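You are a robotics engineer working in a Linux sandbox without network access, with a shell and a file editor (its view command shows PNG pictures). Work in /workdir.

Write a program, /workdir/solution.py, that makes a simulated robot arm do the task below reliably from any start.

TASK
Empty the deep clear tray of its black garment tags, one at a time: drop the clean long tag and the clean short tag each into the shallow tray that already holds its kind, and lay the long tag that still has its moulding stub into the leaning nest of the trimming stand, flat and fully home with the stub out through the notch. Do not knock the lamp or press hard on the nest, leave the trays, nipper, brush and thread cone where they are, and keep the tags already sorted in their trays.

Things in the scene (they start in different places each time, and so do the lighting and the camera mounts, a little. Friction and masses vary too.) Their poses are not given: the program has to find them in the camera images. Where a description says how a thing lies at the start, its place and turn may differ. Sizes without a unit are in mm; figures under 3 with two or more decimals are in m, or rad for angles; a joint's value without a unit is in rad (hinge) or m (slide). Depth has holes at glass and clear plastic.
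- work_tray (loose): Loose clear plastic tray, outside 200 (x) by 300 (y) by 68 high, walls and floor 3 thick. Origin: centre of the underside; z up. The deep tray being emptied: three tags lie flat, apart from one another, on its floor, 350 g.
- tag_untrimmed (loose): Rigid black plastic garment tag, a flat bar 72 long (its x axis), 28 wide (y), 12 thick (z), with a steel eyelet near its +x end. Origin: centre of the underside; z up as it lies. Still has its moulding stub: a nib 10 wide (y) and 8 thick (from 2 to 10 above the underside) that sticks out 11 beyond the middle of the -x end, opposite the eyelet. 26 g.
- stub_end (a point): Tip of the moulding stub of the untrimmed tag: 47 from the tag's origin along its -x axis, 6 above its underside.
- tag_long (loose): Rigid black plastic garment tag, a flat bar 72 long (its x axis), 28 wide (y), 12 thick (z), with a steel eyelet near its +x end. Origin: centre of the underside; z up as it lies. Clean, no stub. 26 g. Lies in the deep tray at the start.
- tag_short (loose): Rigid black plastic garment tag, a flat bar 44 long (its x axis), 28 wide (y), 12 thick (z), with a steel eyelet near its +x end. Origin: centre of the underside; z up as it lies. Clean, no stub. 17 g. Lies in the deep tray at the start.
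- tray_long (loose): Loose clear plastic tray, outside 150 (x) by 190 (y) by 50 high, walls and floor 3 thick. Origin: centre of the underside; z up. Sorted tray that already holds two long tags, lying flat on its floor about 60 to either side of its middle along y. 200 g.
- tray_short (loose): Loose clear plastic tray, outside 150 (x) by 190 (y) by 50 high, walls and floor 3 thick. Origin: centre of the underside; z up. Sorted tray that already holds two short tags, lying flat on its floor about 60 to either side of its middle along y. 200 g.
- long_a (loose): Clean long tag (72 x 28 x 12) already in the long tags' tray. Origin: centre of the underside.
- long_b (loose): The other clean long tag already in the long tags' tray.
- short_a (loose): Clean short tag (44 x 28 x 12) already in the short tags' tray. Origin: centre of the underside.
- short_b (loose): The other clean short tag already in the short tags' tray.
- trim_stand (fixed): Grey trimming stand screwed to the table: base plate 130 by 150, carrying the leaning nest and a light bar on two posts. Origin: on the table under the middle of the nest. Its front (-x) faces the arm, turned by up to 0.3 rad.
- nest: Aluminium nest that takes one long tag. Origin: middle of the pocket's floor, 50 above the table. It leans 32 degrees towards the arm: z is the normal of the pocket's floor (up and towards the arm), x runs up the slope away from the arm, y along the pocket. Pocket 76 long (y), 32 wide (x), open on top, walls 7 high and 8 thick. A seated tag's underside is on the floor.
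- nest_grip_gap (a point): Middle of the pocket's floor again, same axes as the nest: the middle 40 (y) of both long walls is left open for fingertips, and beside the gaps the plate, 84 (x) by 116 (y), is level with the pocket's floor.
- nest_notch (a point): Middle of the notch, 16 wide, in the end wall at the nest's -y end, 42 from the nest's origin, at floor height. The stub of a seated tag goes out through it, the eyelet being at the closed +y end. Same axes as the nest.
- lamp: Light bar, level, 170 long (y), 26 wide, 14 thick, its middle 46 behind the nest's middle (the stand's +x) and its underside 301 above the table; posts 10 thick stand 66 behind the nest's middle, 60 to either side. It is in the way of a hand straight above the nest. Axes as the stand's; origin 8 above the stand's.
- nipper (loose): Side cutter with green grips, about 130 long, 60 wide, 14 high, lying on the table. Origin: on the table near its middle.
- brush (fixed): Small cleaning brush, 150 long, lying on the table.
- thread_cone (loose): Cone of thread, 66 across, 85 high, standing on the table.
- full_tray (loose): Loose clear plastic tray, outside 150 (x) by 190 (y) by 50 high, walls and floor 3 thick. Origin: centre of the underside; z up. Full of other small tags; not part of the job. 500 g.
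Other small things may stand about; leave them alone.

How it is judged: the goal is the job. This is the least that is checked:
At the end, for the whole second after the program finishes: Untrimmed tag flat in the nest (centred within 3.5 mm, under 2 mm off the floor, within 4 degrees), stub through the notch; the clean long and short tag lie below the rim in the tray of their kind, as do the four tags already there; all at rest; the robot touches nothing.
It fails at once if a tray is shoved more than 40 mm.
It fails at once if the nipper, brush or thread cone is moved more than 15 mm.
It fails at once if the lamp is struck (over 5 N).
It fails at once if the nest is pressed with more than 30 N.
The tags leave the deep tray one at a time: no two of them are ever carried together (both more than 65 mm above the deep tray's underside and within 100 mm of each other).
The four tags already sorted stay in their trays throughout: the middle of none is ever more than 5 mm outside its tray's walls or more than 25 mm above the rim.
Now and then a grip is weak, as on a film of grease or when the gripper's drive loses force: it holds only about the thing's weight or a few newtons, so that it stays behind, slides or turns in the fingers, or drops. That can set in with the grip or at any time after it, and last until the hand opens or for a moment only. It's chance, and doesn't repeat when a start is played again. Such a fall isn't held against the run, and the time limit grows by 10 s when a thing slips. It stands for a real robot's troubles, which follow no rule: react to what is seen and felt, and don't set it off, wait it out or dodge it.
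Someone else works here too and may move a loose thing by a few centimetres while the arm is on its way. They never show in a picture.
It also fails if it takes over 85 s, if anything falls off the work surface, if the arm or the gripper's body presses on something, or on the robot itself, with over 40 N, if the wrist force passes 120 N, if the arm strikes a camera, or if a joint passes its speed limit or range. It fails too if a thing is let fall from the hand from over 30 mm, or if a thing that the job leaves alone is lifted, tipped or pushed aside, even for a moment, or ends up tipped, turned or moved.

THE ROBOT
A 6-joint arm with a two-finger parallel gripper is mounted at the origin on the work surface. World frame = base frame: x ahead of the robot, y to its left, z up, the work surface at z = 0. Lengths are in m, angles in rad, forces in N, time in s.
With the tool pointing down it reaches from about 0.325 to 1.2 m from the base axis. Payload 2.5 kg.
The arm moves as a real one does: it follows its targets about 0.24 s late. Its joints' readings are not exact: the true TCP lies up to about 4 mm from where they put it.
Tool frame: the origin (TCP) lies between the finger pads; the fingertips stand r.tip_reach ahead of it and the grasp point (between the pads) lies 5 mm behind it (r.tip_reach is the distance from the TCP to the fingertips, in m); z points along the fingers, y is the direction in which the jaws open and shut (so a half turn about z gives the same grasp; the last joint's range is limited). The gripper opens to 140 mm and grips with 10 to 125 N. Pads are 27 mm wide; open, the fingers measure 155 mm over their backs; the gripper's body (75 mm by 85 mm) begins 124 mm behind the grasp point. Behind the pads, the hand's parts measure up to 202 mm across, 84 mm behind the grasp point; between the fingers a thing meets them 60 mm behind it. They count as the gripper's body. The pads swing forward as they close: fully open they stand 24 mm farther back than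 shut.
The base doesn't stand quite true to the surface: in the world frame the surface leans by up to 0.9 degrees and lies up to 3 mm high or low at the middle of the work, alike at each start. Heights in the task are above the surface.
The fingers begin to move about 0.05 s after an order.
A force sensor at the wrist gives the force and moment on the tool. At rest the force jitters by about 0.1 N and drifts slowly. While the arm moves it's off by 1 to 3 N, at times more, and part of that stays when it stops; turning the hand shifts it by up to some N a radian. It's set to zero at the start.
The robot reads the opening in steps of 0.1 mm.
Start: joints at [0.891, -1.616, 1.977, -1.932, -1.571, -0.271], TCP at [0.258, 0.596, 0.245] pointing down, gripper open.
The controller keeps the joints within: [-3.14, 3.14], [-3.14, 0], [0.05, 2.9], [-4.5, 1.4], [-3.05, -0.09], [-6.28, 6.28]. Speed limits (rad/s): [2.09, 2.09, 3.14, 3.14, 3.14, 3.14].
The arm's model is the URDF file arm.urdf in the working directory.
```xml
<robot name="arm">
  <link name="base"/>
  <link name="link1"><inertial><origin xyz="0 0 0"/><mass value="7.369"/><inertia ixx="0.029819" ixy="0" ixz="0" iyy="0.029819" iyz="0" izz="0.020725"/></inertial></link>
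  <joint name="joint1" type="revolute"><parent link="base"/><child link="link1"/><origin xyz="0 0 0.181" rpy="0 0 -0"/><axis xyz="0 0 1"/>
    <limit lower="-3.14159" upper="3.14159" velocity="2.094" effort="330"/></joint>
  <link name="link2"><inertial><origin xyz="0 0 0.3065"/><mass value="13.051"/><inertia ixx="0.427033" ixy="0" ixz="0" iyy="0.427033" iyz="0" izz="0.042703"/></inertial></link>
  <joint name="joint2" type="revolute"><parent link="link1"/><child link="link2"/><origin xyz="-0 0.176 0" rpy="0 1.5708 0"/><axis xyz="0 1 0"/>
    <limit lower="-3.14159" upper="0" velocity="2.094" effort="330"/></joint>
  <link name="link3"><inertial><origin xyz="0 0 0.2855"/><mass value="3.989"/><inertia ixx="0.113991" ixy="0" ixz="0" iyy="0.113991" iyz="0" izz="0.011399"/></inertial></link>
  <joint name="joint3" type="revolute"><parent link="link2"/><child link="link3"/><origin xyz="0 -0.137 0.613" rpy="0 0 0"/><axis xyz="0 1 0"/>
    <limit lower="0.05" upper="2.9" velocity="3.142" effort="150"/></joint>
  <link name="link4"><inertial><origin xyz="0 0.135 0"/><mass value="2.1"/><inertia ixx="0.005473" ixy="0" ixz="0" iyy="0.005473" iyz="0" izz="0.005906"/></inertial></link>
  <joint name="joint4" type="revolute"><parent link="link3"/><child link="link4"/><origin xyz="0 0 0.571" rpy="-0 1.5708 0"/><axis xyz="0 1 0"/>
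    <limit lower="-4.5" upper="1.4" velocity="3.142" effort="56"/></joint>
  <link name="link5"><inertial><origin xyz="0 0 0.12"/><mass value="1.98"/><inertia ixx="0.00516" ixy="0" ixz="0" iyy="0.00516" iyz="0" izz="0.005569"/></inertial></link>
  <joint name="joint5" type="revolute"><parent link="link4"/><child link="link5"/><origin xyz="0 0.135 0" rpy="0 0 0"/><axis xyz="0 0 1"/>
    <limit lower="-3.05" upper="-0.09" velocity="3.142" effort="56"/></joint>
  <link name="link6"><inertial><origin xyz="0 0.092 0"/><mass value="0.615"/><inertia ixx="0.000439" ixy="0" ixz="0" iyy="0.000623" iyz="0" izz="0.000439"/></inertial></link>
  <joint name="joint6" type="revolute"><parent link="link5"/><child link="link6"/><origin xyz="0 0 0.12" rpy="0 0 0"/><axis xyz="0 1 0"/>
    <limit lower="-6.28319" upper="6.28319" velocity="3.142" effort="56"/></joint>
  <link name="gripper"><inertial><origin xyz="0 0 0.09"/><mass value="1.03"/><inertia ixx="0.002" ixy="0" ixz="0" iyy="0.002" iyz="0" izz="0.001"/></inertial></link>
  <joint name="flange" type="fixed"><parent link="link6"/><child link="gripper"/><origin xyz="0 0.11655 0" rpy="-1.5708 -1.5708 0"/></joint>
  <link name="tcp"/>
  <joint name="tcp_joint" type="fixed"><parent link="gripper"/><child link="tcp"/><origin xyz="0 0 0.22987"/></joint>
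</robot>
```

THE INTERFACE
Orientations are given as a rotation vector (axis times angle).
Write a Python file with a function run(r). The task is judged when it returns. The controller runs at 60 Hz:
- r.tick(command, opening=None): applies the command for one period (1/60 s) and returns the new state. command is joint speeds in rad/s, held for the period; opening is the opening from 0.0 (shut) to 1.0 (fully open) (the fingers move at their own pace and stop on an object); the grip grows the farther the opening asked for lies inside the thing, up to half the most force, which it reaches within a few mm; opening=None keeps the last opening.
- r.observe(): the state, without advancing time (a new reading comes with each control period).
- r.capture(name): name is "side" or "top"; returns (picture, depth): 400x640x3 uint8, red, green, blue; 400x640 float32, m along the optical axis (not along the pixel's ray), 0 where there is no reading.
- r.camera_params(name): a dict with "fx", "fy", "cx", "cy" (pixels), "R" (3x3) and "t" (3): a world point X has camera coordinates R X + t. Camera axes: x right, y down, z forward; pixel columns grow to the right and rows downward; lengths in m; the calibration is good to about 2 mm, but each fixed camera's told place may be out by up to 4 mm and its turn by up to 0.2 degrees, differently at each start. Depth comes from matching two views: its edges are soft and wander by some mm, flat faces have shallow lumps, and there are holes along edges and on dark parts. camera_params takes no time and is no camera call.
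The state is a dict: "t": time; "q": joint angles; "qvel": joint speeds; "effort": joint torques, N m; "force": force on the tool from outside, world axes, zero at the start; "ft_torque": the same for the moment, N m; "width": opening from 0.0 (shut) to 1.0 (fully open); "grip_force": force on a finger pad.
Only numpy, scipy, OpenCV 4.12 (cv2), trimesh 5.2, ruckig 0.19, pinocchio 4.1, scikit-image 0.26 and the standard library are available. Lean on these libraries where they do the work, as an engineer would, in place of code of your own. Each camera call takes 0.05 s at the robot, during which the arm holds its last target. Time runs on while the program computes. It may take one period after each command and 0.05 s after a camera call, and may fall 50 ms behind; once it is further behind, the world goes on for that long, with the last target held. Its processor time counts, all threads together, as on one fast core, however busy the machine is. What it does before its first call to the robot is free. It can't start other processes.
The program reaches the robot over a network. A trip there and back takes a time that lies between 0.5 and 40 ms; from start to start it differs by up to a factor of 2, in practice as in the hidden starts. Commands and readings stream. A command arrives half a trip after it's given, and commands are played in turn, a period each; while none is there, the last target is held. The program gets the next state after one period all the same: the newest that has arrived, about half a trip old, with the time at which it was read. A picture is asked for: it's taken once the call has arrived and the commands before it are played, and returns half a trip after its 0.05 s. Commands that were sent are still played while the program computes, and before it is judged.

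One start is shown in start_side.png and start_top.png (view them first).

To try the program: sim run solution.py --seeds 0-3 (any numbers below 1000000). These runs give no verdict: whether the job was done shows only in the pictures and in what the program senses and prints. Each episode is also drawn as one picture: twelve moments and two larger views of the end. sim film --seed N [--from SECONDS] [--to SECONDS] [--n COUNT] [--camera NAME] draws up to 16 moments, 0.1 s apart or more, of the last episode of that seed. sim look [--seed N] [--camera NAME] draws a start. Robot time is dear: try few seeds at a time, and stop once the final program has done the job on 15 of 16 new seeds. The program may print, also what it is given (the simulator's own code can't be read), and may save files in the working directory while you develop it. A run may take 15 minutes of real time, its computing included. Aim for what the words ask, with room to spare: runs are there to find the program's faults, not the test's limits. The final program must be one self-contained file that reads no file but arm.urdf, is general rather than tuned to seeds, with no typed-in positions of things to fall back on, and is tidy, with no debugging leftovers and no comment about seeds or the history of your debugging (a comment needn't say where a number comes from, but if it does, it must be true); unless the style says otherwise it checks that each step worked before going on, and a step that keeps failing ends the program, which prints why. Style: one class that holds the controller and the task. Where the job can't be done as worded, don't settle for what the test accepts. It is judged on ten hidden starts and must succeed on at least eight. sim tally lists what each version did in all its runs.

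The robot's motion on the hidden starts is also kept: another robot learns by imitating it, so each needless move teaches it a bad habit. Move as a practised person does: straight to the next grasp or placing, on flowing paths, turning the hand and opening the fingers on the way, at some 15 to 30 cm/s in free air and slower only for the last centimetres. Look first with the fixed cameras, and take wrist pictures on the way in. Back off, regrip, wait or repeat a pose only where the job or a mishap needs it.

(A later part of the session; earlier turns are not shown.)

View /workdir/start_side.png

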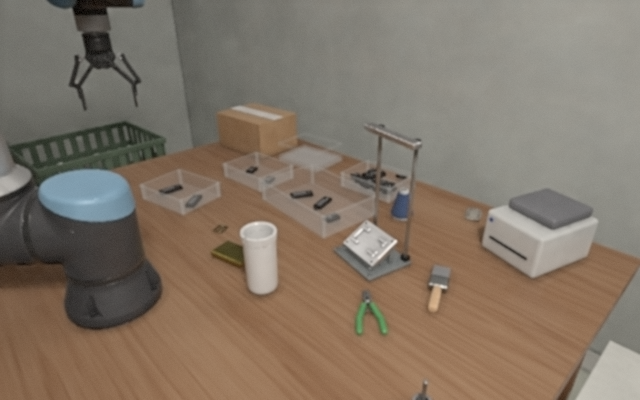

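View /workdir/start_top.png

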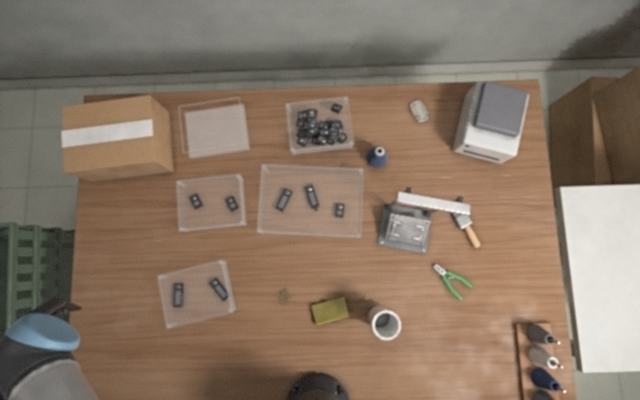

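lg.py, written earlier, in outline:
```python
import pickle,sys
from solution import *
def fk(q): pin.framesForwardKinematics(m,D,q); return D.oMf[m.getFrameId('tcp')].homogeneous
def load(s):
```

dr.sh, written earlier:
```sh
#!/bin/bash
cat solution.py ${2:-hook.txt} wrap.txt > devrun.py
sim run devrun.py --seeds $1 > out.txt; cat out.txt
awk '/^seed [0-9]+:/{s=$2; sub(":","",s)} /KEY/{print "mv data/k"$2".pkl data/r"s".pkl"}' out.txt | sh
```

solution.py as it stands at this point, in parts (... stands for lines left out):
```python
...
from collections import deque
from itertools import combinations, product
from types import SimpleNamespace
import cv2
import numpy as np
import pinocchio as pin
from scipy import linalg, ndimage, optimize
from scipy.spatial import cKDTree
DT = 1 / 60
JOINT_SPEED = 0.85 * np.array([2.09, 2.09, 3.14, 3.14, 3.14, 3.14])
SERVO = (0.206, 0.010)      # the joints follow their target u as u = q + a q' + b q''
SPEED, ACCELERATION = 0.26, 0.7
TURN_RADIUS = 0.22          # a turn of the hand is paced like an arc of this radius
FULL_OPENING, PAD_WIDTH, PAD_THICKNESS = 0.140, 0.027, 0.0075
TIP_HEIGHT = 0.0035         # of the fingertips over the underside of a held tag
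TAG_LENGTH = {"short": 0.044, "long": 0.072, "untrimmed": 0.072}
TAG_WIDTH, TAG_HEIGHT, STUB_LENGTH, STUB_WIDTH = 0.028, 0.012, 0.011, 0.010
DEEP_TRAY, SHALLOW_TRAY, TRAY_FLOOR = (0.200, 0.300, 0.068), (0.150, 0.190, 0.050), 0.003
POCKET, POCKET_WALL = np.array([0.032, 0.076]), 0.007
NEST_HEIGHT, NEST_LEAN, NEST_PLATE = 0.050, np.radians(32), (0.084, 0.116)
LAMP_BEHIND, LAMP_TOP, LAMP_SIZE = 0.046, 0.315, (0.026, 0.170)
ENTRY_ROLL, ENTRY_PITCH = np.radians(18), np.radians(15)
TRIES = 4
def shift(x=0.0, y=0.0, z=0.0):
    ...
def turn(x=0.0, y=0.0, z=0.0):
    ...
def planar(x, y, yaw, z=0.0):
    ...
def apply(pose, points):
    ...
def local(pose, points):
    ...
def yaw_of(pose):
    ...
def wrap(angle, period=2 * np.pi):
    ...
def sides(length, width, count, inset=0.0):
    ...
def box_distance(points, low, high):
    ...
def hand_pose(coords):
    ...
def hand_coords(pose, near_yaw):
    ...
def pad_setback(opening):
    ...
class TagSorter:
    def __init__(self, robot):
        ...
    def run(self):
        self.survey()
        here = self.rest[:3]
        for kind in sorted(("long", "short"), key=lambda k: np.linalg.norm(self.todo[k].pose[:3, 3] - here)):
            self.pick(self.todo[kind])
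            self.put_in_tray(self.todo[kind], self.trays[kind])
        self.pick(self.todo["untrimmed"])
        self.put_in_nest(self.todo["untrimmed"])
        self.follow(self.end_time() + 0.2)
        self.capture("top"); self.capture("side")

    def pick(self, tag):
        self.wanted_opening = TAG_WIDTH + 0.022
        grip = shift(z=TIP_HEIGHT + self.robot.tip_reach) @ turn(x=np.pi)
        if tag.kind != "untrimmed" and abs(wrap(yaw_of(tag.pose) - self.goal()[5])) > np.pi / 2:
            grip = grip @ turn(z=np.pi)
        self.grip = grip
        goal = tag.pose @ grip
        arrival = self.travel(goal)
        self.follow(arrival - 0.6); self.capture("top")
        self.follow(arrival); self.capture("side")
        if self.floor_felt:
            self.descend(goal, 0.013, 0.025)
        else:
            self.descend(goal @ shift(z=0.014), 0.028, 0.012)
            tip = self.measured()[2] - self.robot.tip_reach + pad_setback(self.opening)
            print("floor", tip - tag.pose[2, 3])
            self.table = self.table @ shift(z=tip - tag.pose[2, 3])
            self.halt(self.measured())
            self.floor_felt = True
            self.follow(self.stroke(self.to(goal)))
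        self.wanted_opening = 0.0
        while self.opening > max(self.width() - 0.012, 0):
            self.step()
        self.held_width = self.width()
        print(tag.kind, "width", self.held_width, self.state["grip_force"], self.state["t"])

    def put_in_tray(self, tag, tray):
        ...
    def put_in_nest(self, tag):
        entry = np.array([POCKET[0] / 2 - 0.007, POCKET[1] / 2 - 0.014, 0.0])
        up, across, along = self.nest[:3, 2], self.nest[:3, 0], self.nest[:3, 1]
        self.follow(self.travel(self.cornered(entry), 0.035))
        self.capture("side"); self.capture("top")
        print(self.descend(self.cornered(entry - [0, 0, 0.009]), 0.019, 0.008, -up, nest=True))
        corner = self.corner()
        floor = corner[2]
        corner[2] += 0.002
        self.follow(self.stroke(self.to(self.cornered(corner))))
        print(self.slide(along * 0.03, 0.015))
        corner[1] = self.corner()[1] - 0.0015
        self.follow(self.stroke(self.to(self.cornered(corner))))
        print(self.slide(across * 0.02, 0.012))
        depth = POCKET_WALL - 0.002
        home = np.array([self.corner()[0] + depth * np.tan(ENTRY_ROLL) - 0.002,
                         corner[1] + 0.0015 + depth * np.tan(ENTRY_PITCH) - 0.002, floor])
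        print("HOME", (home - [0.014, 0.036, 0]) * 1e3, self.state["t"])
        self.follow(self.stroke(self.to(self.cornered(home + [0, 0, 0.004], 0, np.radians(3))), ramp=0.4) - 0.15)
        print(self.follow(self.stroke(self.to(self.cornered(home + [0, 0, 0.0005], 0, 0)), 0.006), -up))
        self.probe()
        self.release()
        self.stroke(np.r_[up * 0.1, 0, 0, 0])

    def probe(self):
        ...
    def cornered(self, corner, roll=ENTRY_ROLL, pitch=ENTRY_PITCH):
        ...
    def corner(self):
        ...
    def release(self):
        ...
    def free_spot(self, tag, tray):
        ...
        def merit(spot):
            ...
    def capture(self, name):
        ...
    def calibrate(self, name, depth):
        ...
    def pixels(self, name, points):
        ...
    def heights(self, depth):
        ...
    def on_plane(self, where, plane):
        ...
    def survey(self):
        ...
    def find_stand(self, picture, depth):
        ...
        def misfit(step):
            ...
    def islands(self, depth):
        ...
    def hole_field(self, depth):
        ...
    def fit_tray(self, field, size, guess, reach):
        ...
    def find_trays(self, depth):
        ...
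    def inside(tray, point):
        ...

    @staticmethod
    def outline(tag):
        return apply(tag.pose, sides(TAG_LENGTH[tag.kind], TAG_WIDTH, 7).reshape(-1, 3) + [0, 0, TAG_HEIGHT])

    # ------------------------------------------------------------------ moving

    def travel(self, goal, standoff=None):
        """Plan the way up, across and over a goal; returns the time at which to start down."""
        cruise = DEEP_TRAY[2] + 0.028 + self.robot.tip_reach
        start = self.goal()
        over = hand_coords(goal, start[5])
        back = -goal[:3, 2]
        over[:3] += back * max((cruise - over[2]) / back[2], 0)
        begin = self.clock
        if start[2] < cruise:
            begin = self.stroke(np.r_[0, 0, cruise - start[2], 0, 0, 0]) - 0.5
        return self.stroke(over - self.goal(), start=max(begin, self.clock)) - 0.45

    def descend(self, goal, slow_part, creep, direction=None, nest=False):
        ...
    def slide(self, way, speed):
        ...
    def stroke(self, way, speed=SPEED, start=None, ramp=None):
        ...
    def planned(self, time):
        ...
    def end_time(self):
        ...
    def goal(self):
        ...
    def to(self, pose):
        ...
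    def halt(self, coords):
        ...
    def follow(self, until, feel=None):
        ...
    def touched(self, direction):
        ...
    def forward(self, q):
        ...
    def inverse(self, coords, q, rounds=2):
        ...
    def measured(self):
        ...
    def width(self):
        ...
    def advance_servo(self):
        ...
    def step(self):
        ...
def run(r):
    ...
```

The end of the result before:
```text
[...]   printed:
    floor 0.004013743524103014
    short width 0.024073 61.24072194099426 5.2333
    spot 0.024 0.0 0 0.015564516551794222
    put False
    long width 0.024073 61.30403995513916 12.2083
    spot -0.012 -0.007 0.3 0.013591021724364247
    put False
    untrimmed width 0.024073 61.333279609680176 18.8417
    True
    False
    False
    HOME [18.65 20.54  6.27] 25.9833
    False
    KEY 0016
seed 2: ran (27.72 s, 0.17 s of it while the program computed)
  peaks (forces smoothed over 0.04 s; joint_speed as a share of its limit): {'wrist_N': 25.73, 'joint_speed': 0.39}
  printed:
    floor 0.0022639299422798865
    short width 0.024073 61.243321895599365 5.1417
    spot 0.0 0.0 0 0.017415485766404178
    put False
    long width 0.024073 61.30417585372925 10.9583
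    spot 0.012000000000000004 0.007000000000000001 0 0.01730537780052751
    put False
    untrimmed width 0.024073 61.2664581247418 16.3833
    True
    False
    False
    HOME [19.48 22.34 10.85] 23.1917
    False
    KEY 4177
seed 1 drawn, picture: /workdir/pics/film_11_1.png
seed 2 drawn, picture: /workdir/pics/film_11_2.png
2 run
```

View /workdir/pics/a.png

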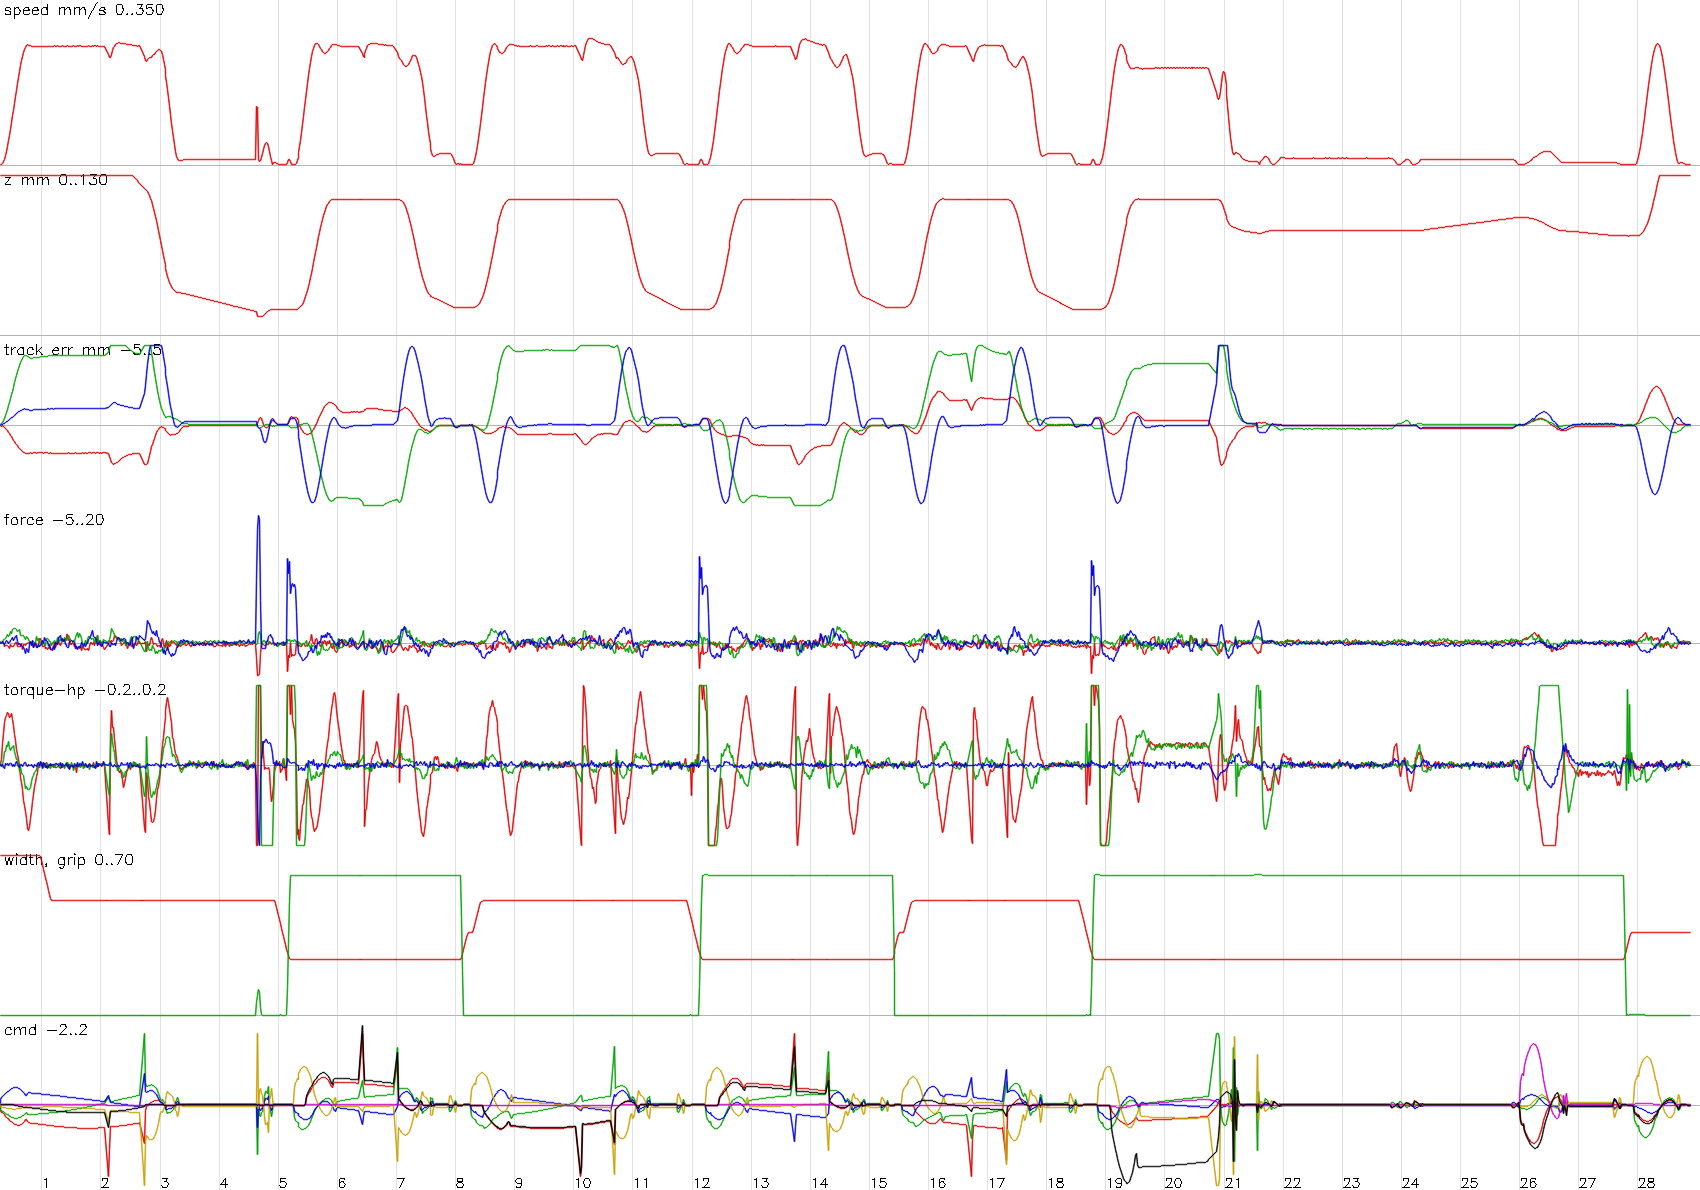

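```bash
cd /workdir; sim film --seed 2 --from 18.5 --to 25 --n 6 --camera side; cat > v7.py <<'E'
from lg import *
for s in(1,2):
    d=load(s);L=d['log'];N=d['nest']
    for i,l in enumerate(L):
        tag=np.linalg.solve(N,l['T'])@np.linalg.inv(d['grip']);c=apply(tag,np.array([.036,-.014,0]))
        if c[2]<.014 and abs(c[0]-.009)<.002 and abs(c[1]-.024)<.002 and i%2==0: print('%.2f'%l['t'],c*1e3,tag[:3,3]*1e3,N[:3,:3].T@d['table'][:3,:3].T@l['force'],l['ft_torque'])
E
python3 v7.py
```

View /workdir/pics/film_11_2.png

```text
picture: /workdir/pics/part_0_2.png
```

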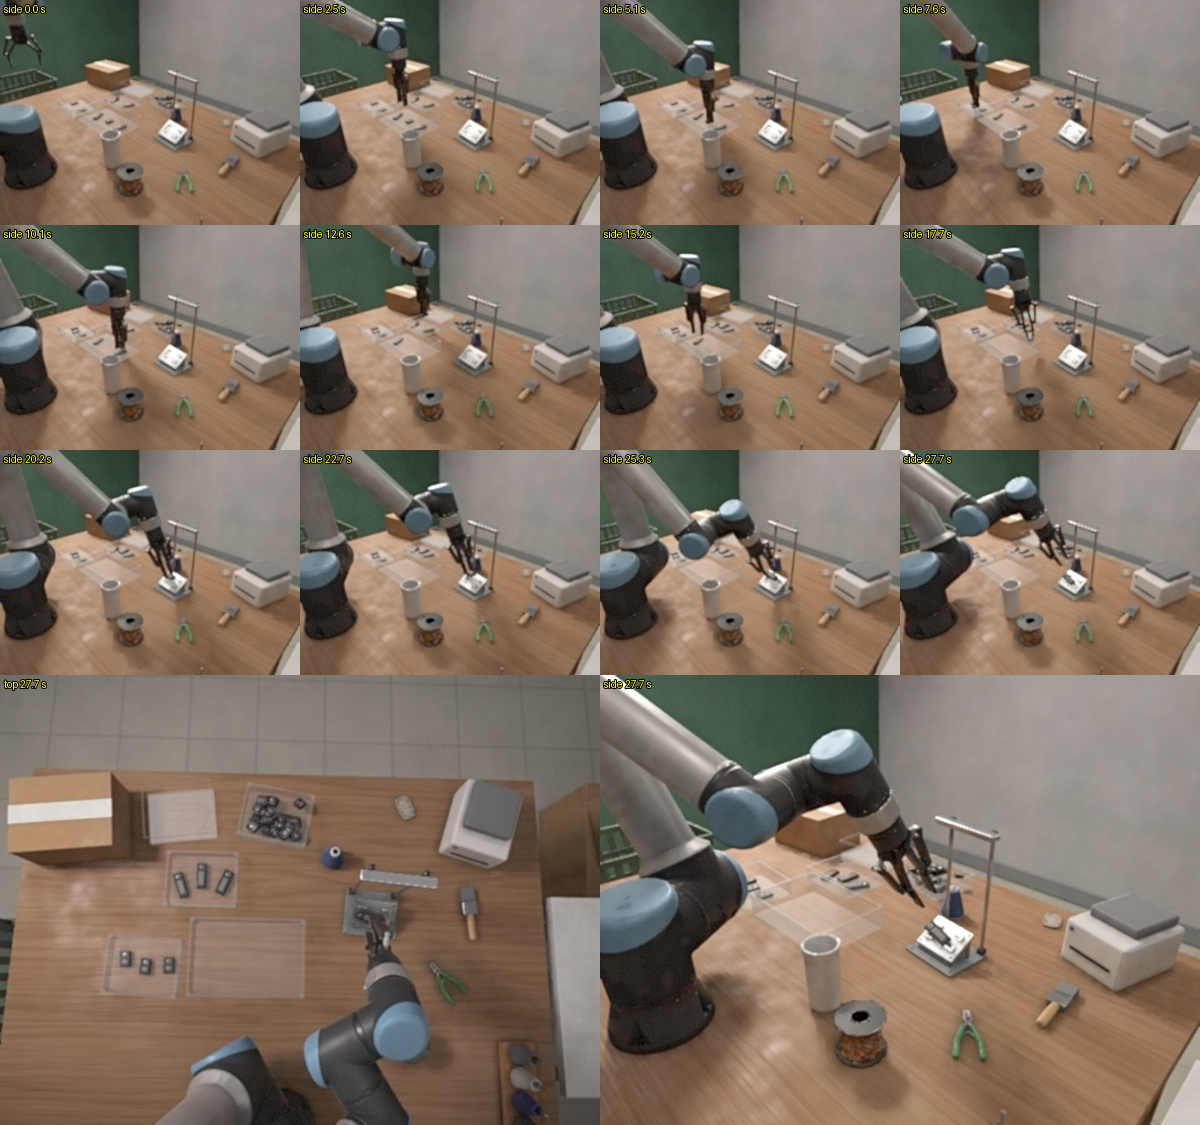

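```bash
cd /workdir; python3 - <<'E'
s=open('solution.py').read()
def rep(a,b):
    global s
    assert a in s,a
    s=s.replace(a,b)
rep("self.travel(self.cornered(entry), 0.035)","self.travel(self.cornered(entry), up)")
rep("def travel(self, goal, standoff=None)","def travel(self, goal, back=None)")
rep("        back = -goal[:3, 2]\n        over","        back = -goal[:3, 2] if back is None else back\n        over")
rep("""self.capture("side"); self.capture("top")
        print(self.descend""","""self.capture("side")
        print(self.descend""")
open('solution.py','w').write(s)
E
./dr.sh 1-5 | grep -v "width\|spot\|put\|KEY\|drawn";python3 lg.py 2 16 99
```

View /workdir/pics/a.png

```text
  peaks (forces smoothed over 0.04 s; joint_speed as a share of its limit): {'wrist_N': 16.02, 'joint_speed': 0.5}
  printed:
    floor 0.004013743524103014
    True
    False
    False
    HOME [14.61 17.35  5.38] 26.225
    False
  peaks (forces smoothed over 0.04 s; joint_speed as a share of its limit): {'wrist_N': 20.18, 'joint_speed': 0.42}
  printed:
    floor 0.002409115929476436
    True
    True
    True
    HOME [-2.97  4.72  1.11] 21.9667
    True
  peaks (forces smoothed over 0.04 s; joint_speed as a share of its limit): {'wrist_N': 124.81, 'joint_speed': 0.46}
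  printed:
    floor 0.0022073529447635713
    False
    False
    False
    HOME [14.62 17.34 -9.  ] 27.7417
  peaks (forces smoothed over 0.04 s; joint_speed as a share of its limit): {'wrist_N': 19.57, 'joint_speed': 0.35}
  printed:
    floor 0.0026122600706066914
    True
    True
    True
    HOME [ 6.98  0.98 -0.76] 22.4083
    False
  peaks (forces smoothed over 0.04 s; joint_speed as a share of its limit): {'wrist_N': 17.53, 'joint_speed': 0.49}
  printed:
    floor 0.0003950127828751108
    True
    True
    True
    HOME [ 3.42 -1.03 -1.15] 22.5417
    False
5 run
```

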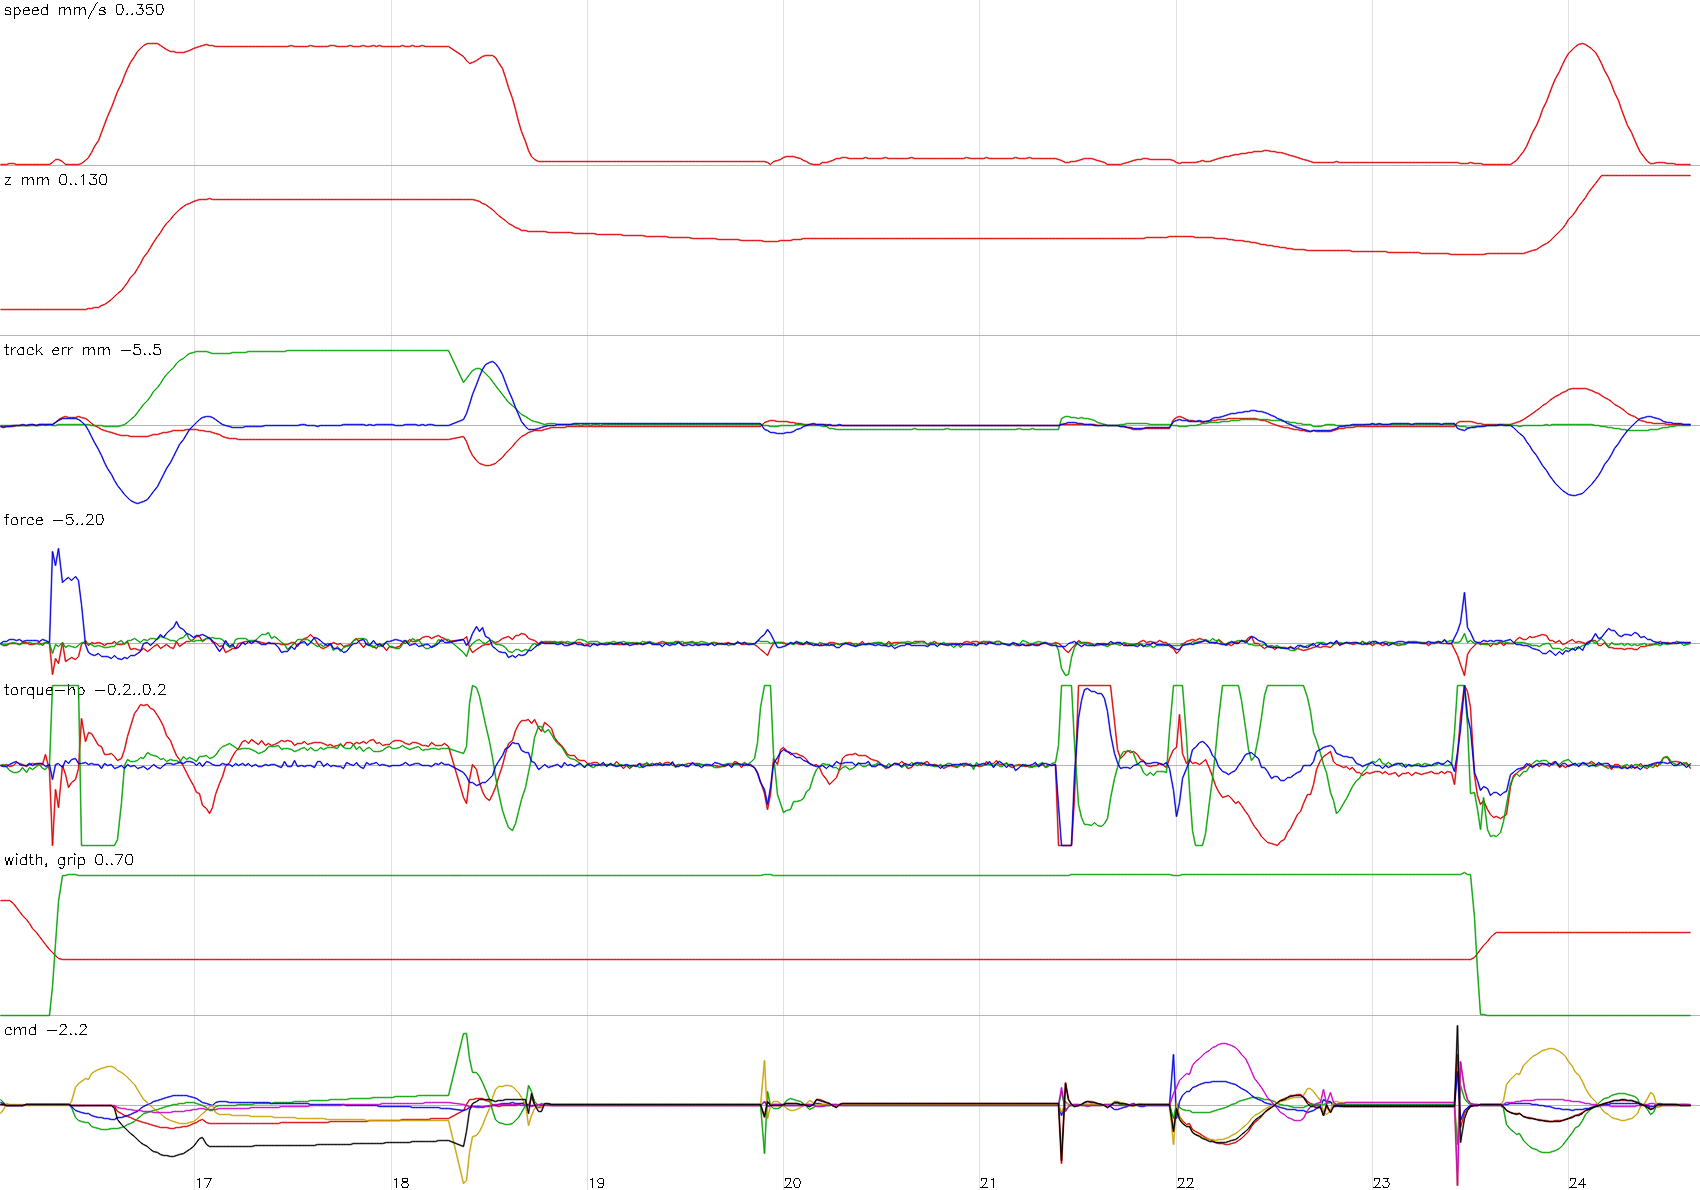

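```bash
cd /workdir; python3 lg.py 3 0 99; cat > v8.py <<'E'
from lg import *
def proj(p,X):
    c=X@p['R'].T+p['t']; return np.stack([c[...,0]/c[...,2]*p['fx']+p['cx'],c[...,1]/c[...,2]*p['fy']+p['cy']],-1)
rows=[]
for s in sys.argv[1:]:
    d=load(s);C=(d['table']@d['nest'])[:3,3];row=[]
    for n,t,q,(im,z) in d['pics'][-5:]:
        u,v=proj(d['p'+n],C).astype(int)
        row.append(cv2.resize(im[v-45:v+25,u-40:u+40,::-1],None,fx=4,fy=4,interpolation=cv2.INTER_CUBIC))
    rows.append(np.hstack(row))
cv2.imwrite('pics/b.png',np.vstack(rows))
E
python3 v8.py 1 2 3 4 5
```

View /workdir/pics/a.png

View /workdir/pics/b.png

```text
Traceback (most recent call last):
  File "/workdir/lg.py", line 23, in <module>
    if __name__=='__main__': plot(load(sys.argv[1]),float(sys.argv[2]),float(sys.argv[3]),*sys.argv[4:])
                                  ~~~~^^^^^^^^^^^^^
  File "/workdir/lg.py", line 7, in load
    d=pickle.load(open(f'data/r{s}.pkl','rb'));L=d['log']
                  ~~~~^^^^^^^^^^^^^^^^^^^^^^^
FileNotFoundError: [Errno 2] No such file or directory: 'data/r3.pkl'
Traceback (most recent call last):
  File "/workdir/v8.py", line 6, in <module>
    d=load(s);C=(d['table']@d['nest'])[:3,3];row=[]
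  File "/workdir/lg.py", line 7, in load
    d=pickle.load(open(f'data/r{s}.pkl','rb'));L=d['log']
                  ~~~~^^^^^^^^^^^^^^^^^^^^^^^
FileNotFoundError: [Errno 2] No such file or directory: 'data/r3.pkl'
```

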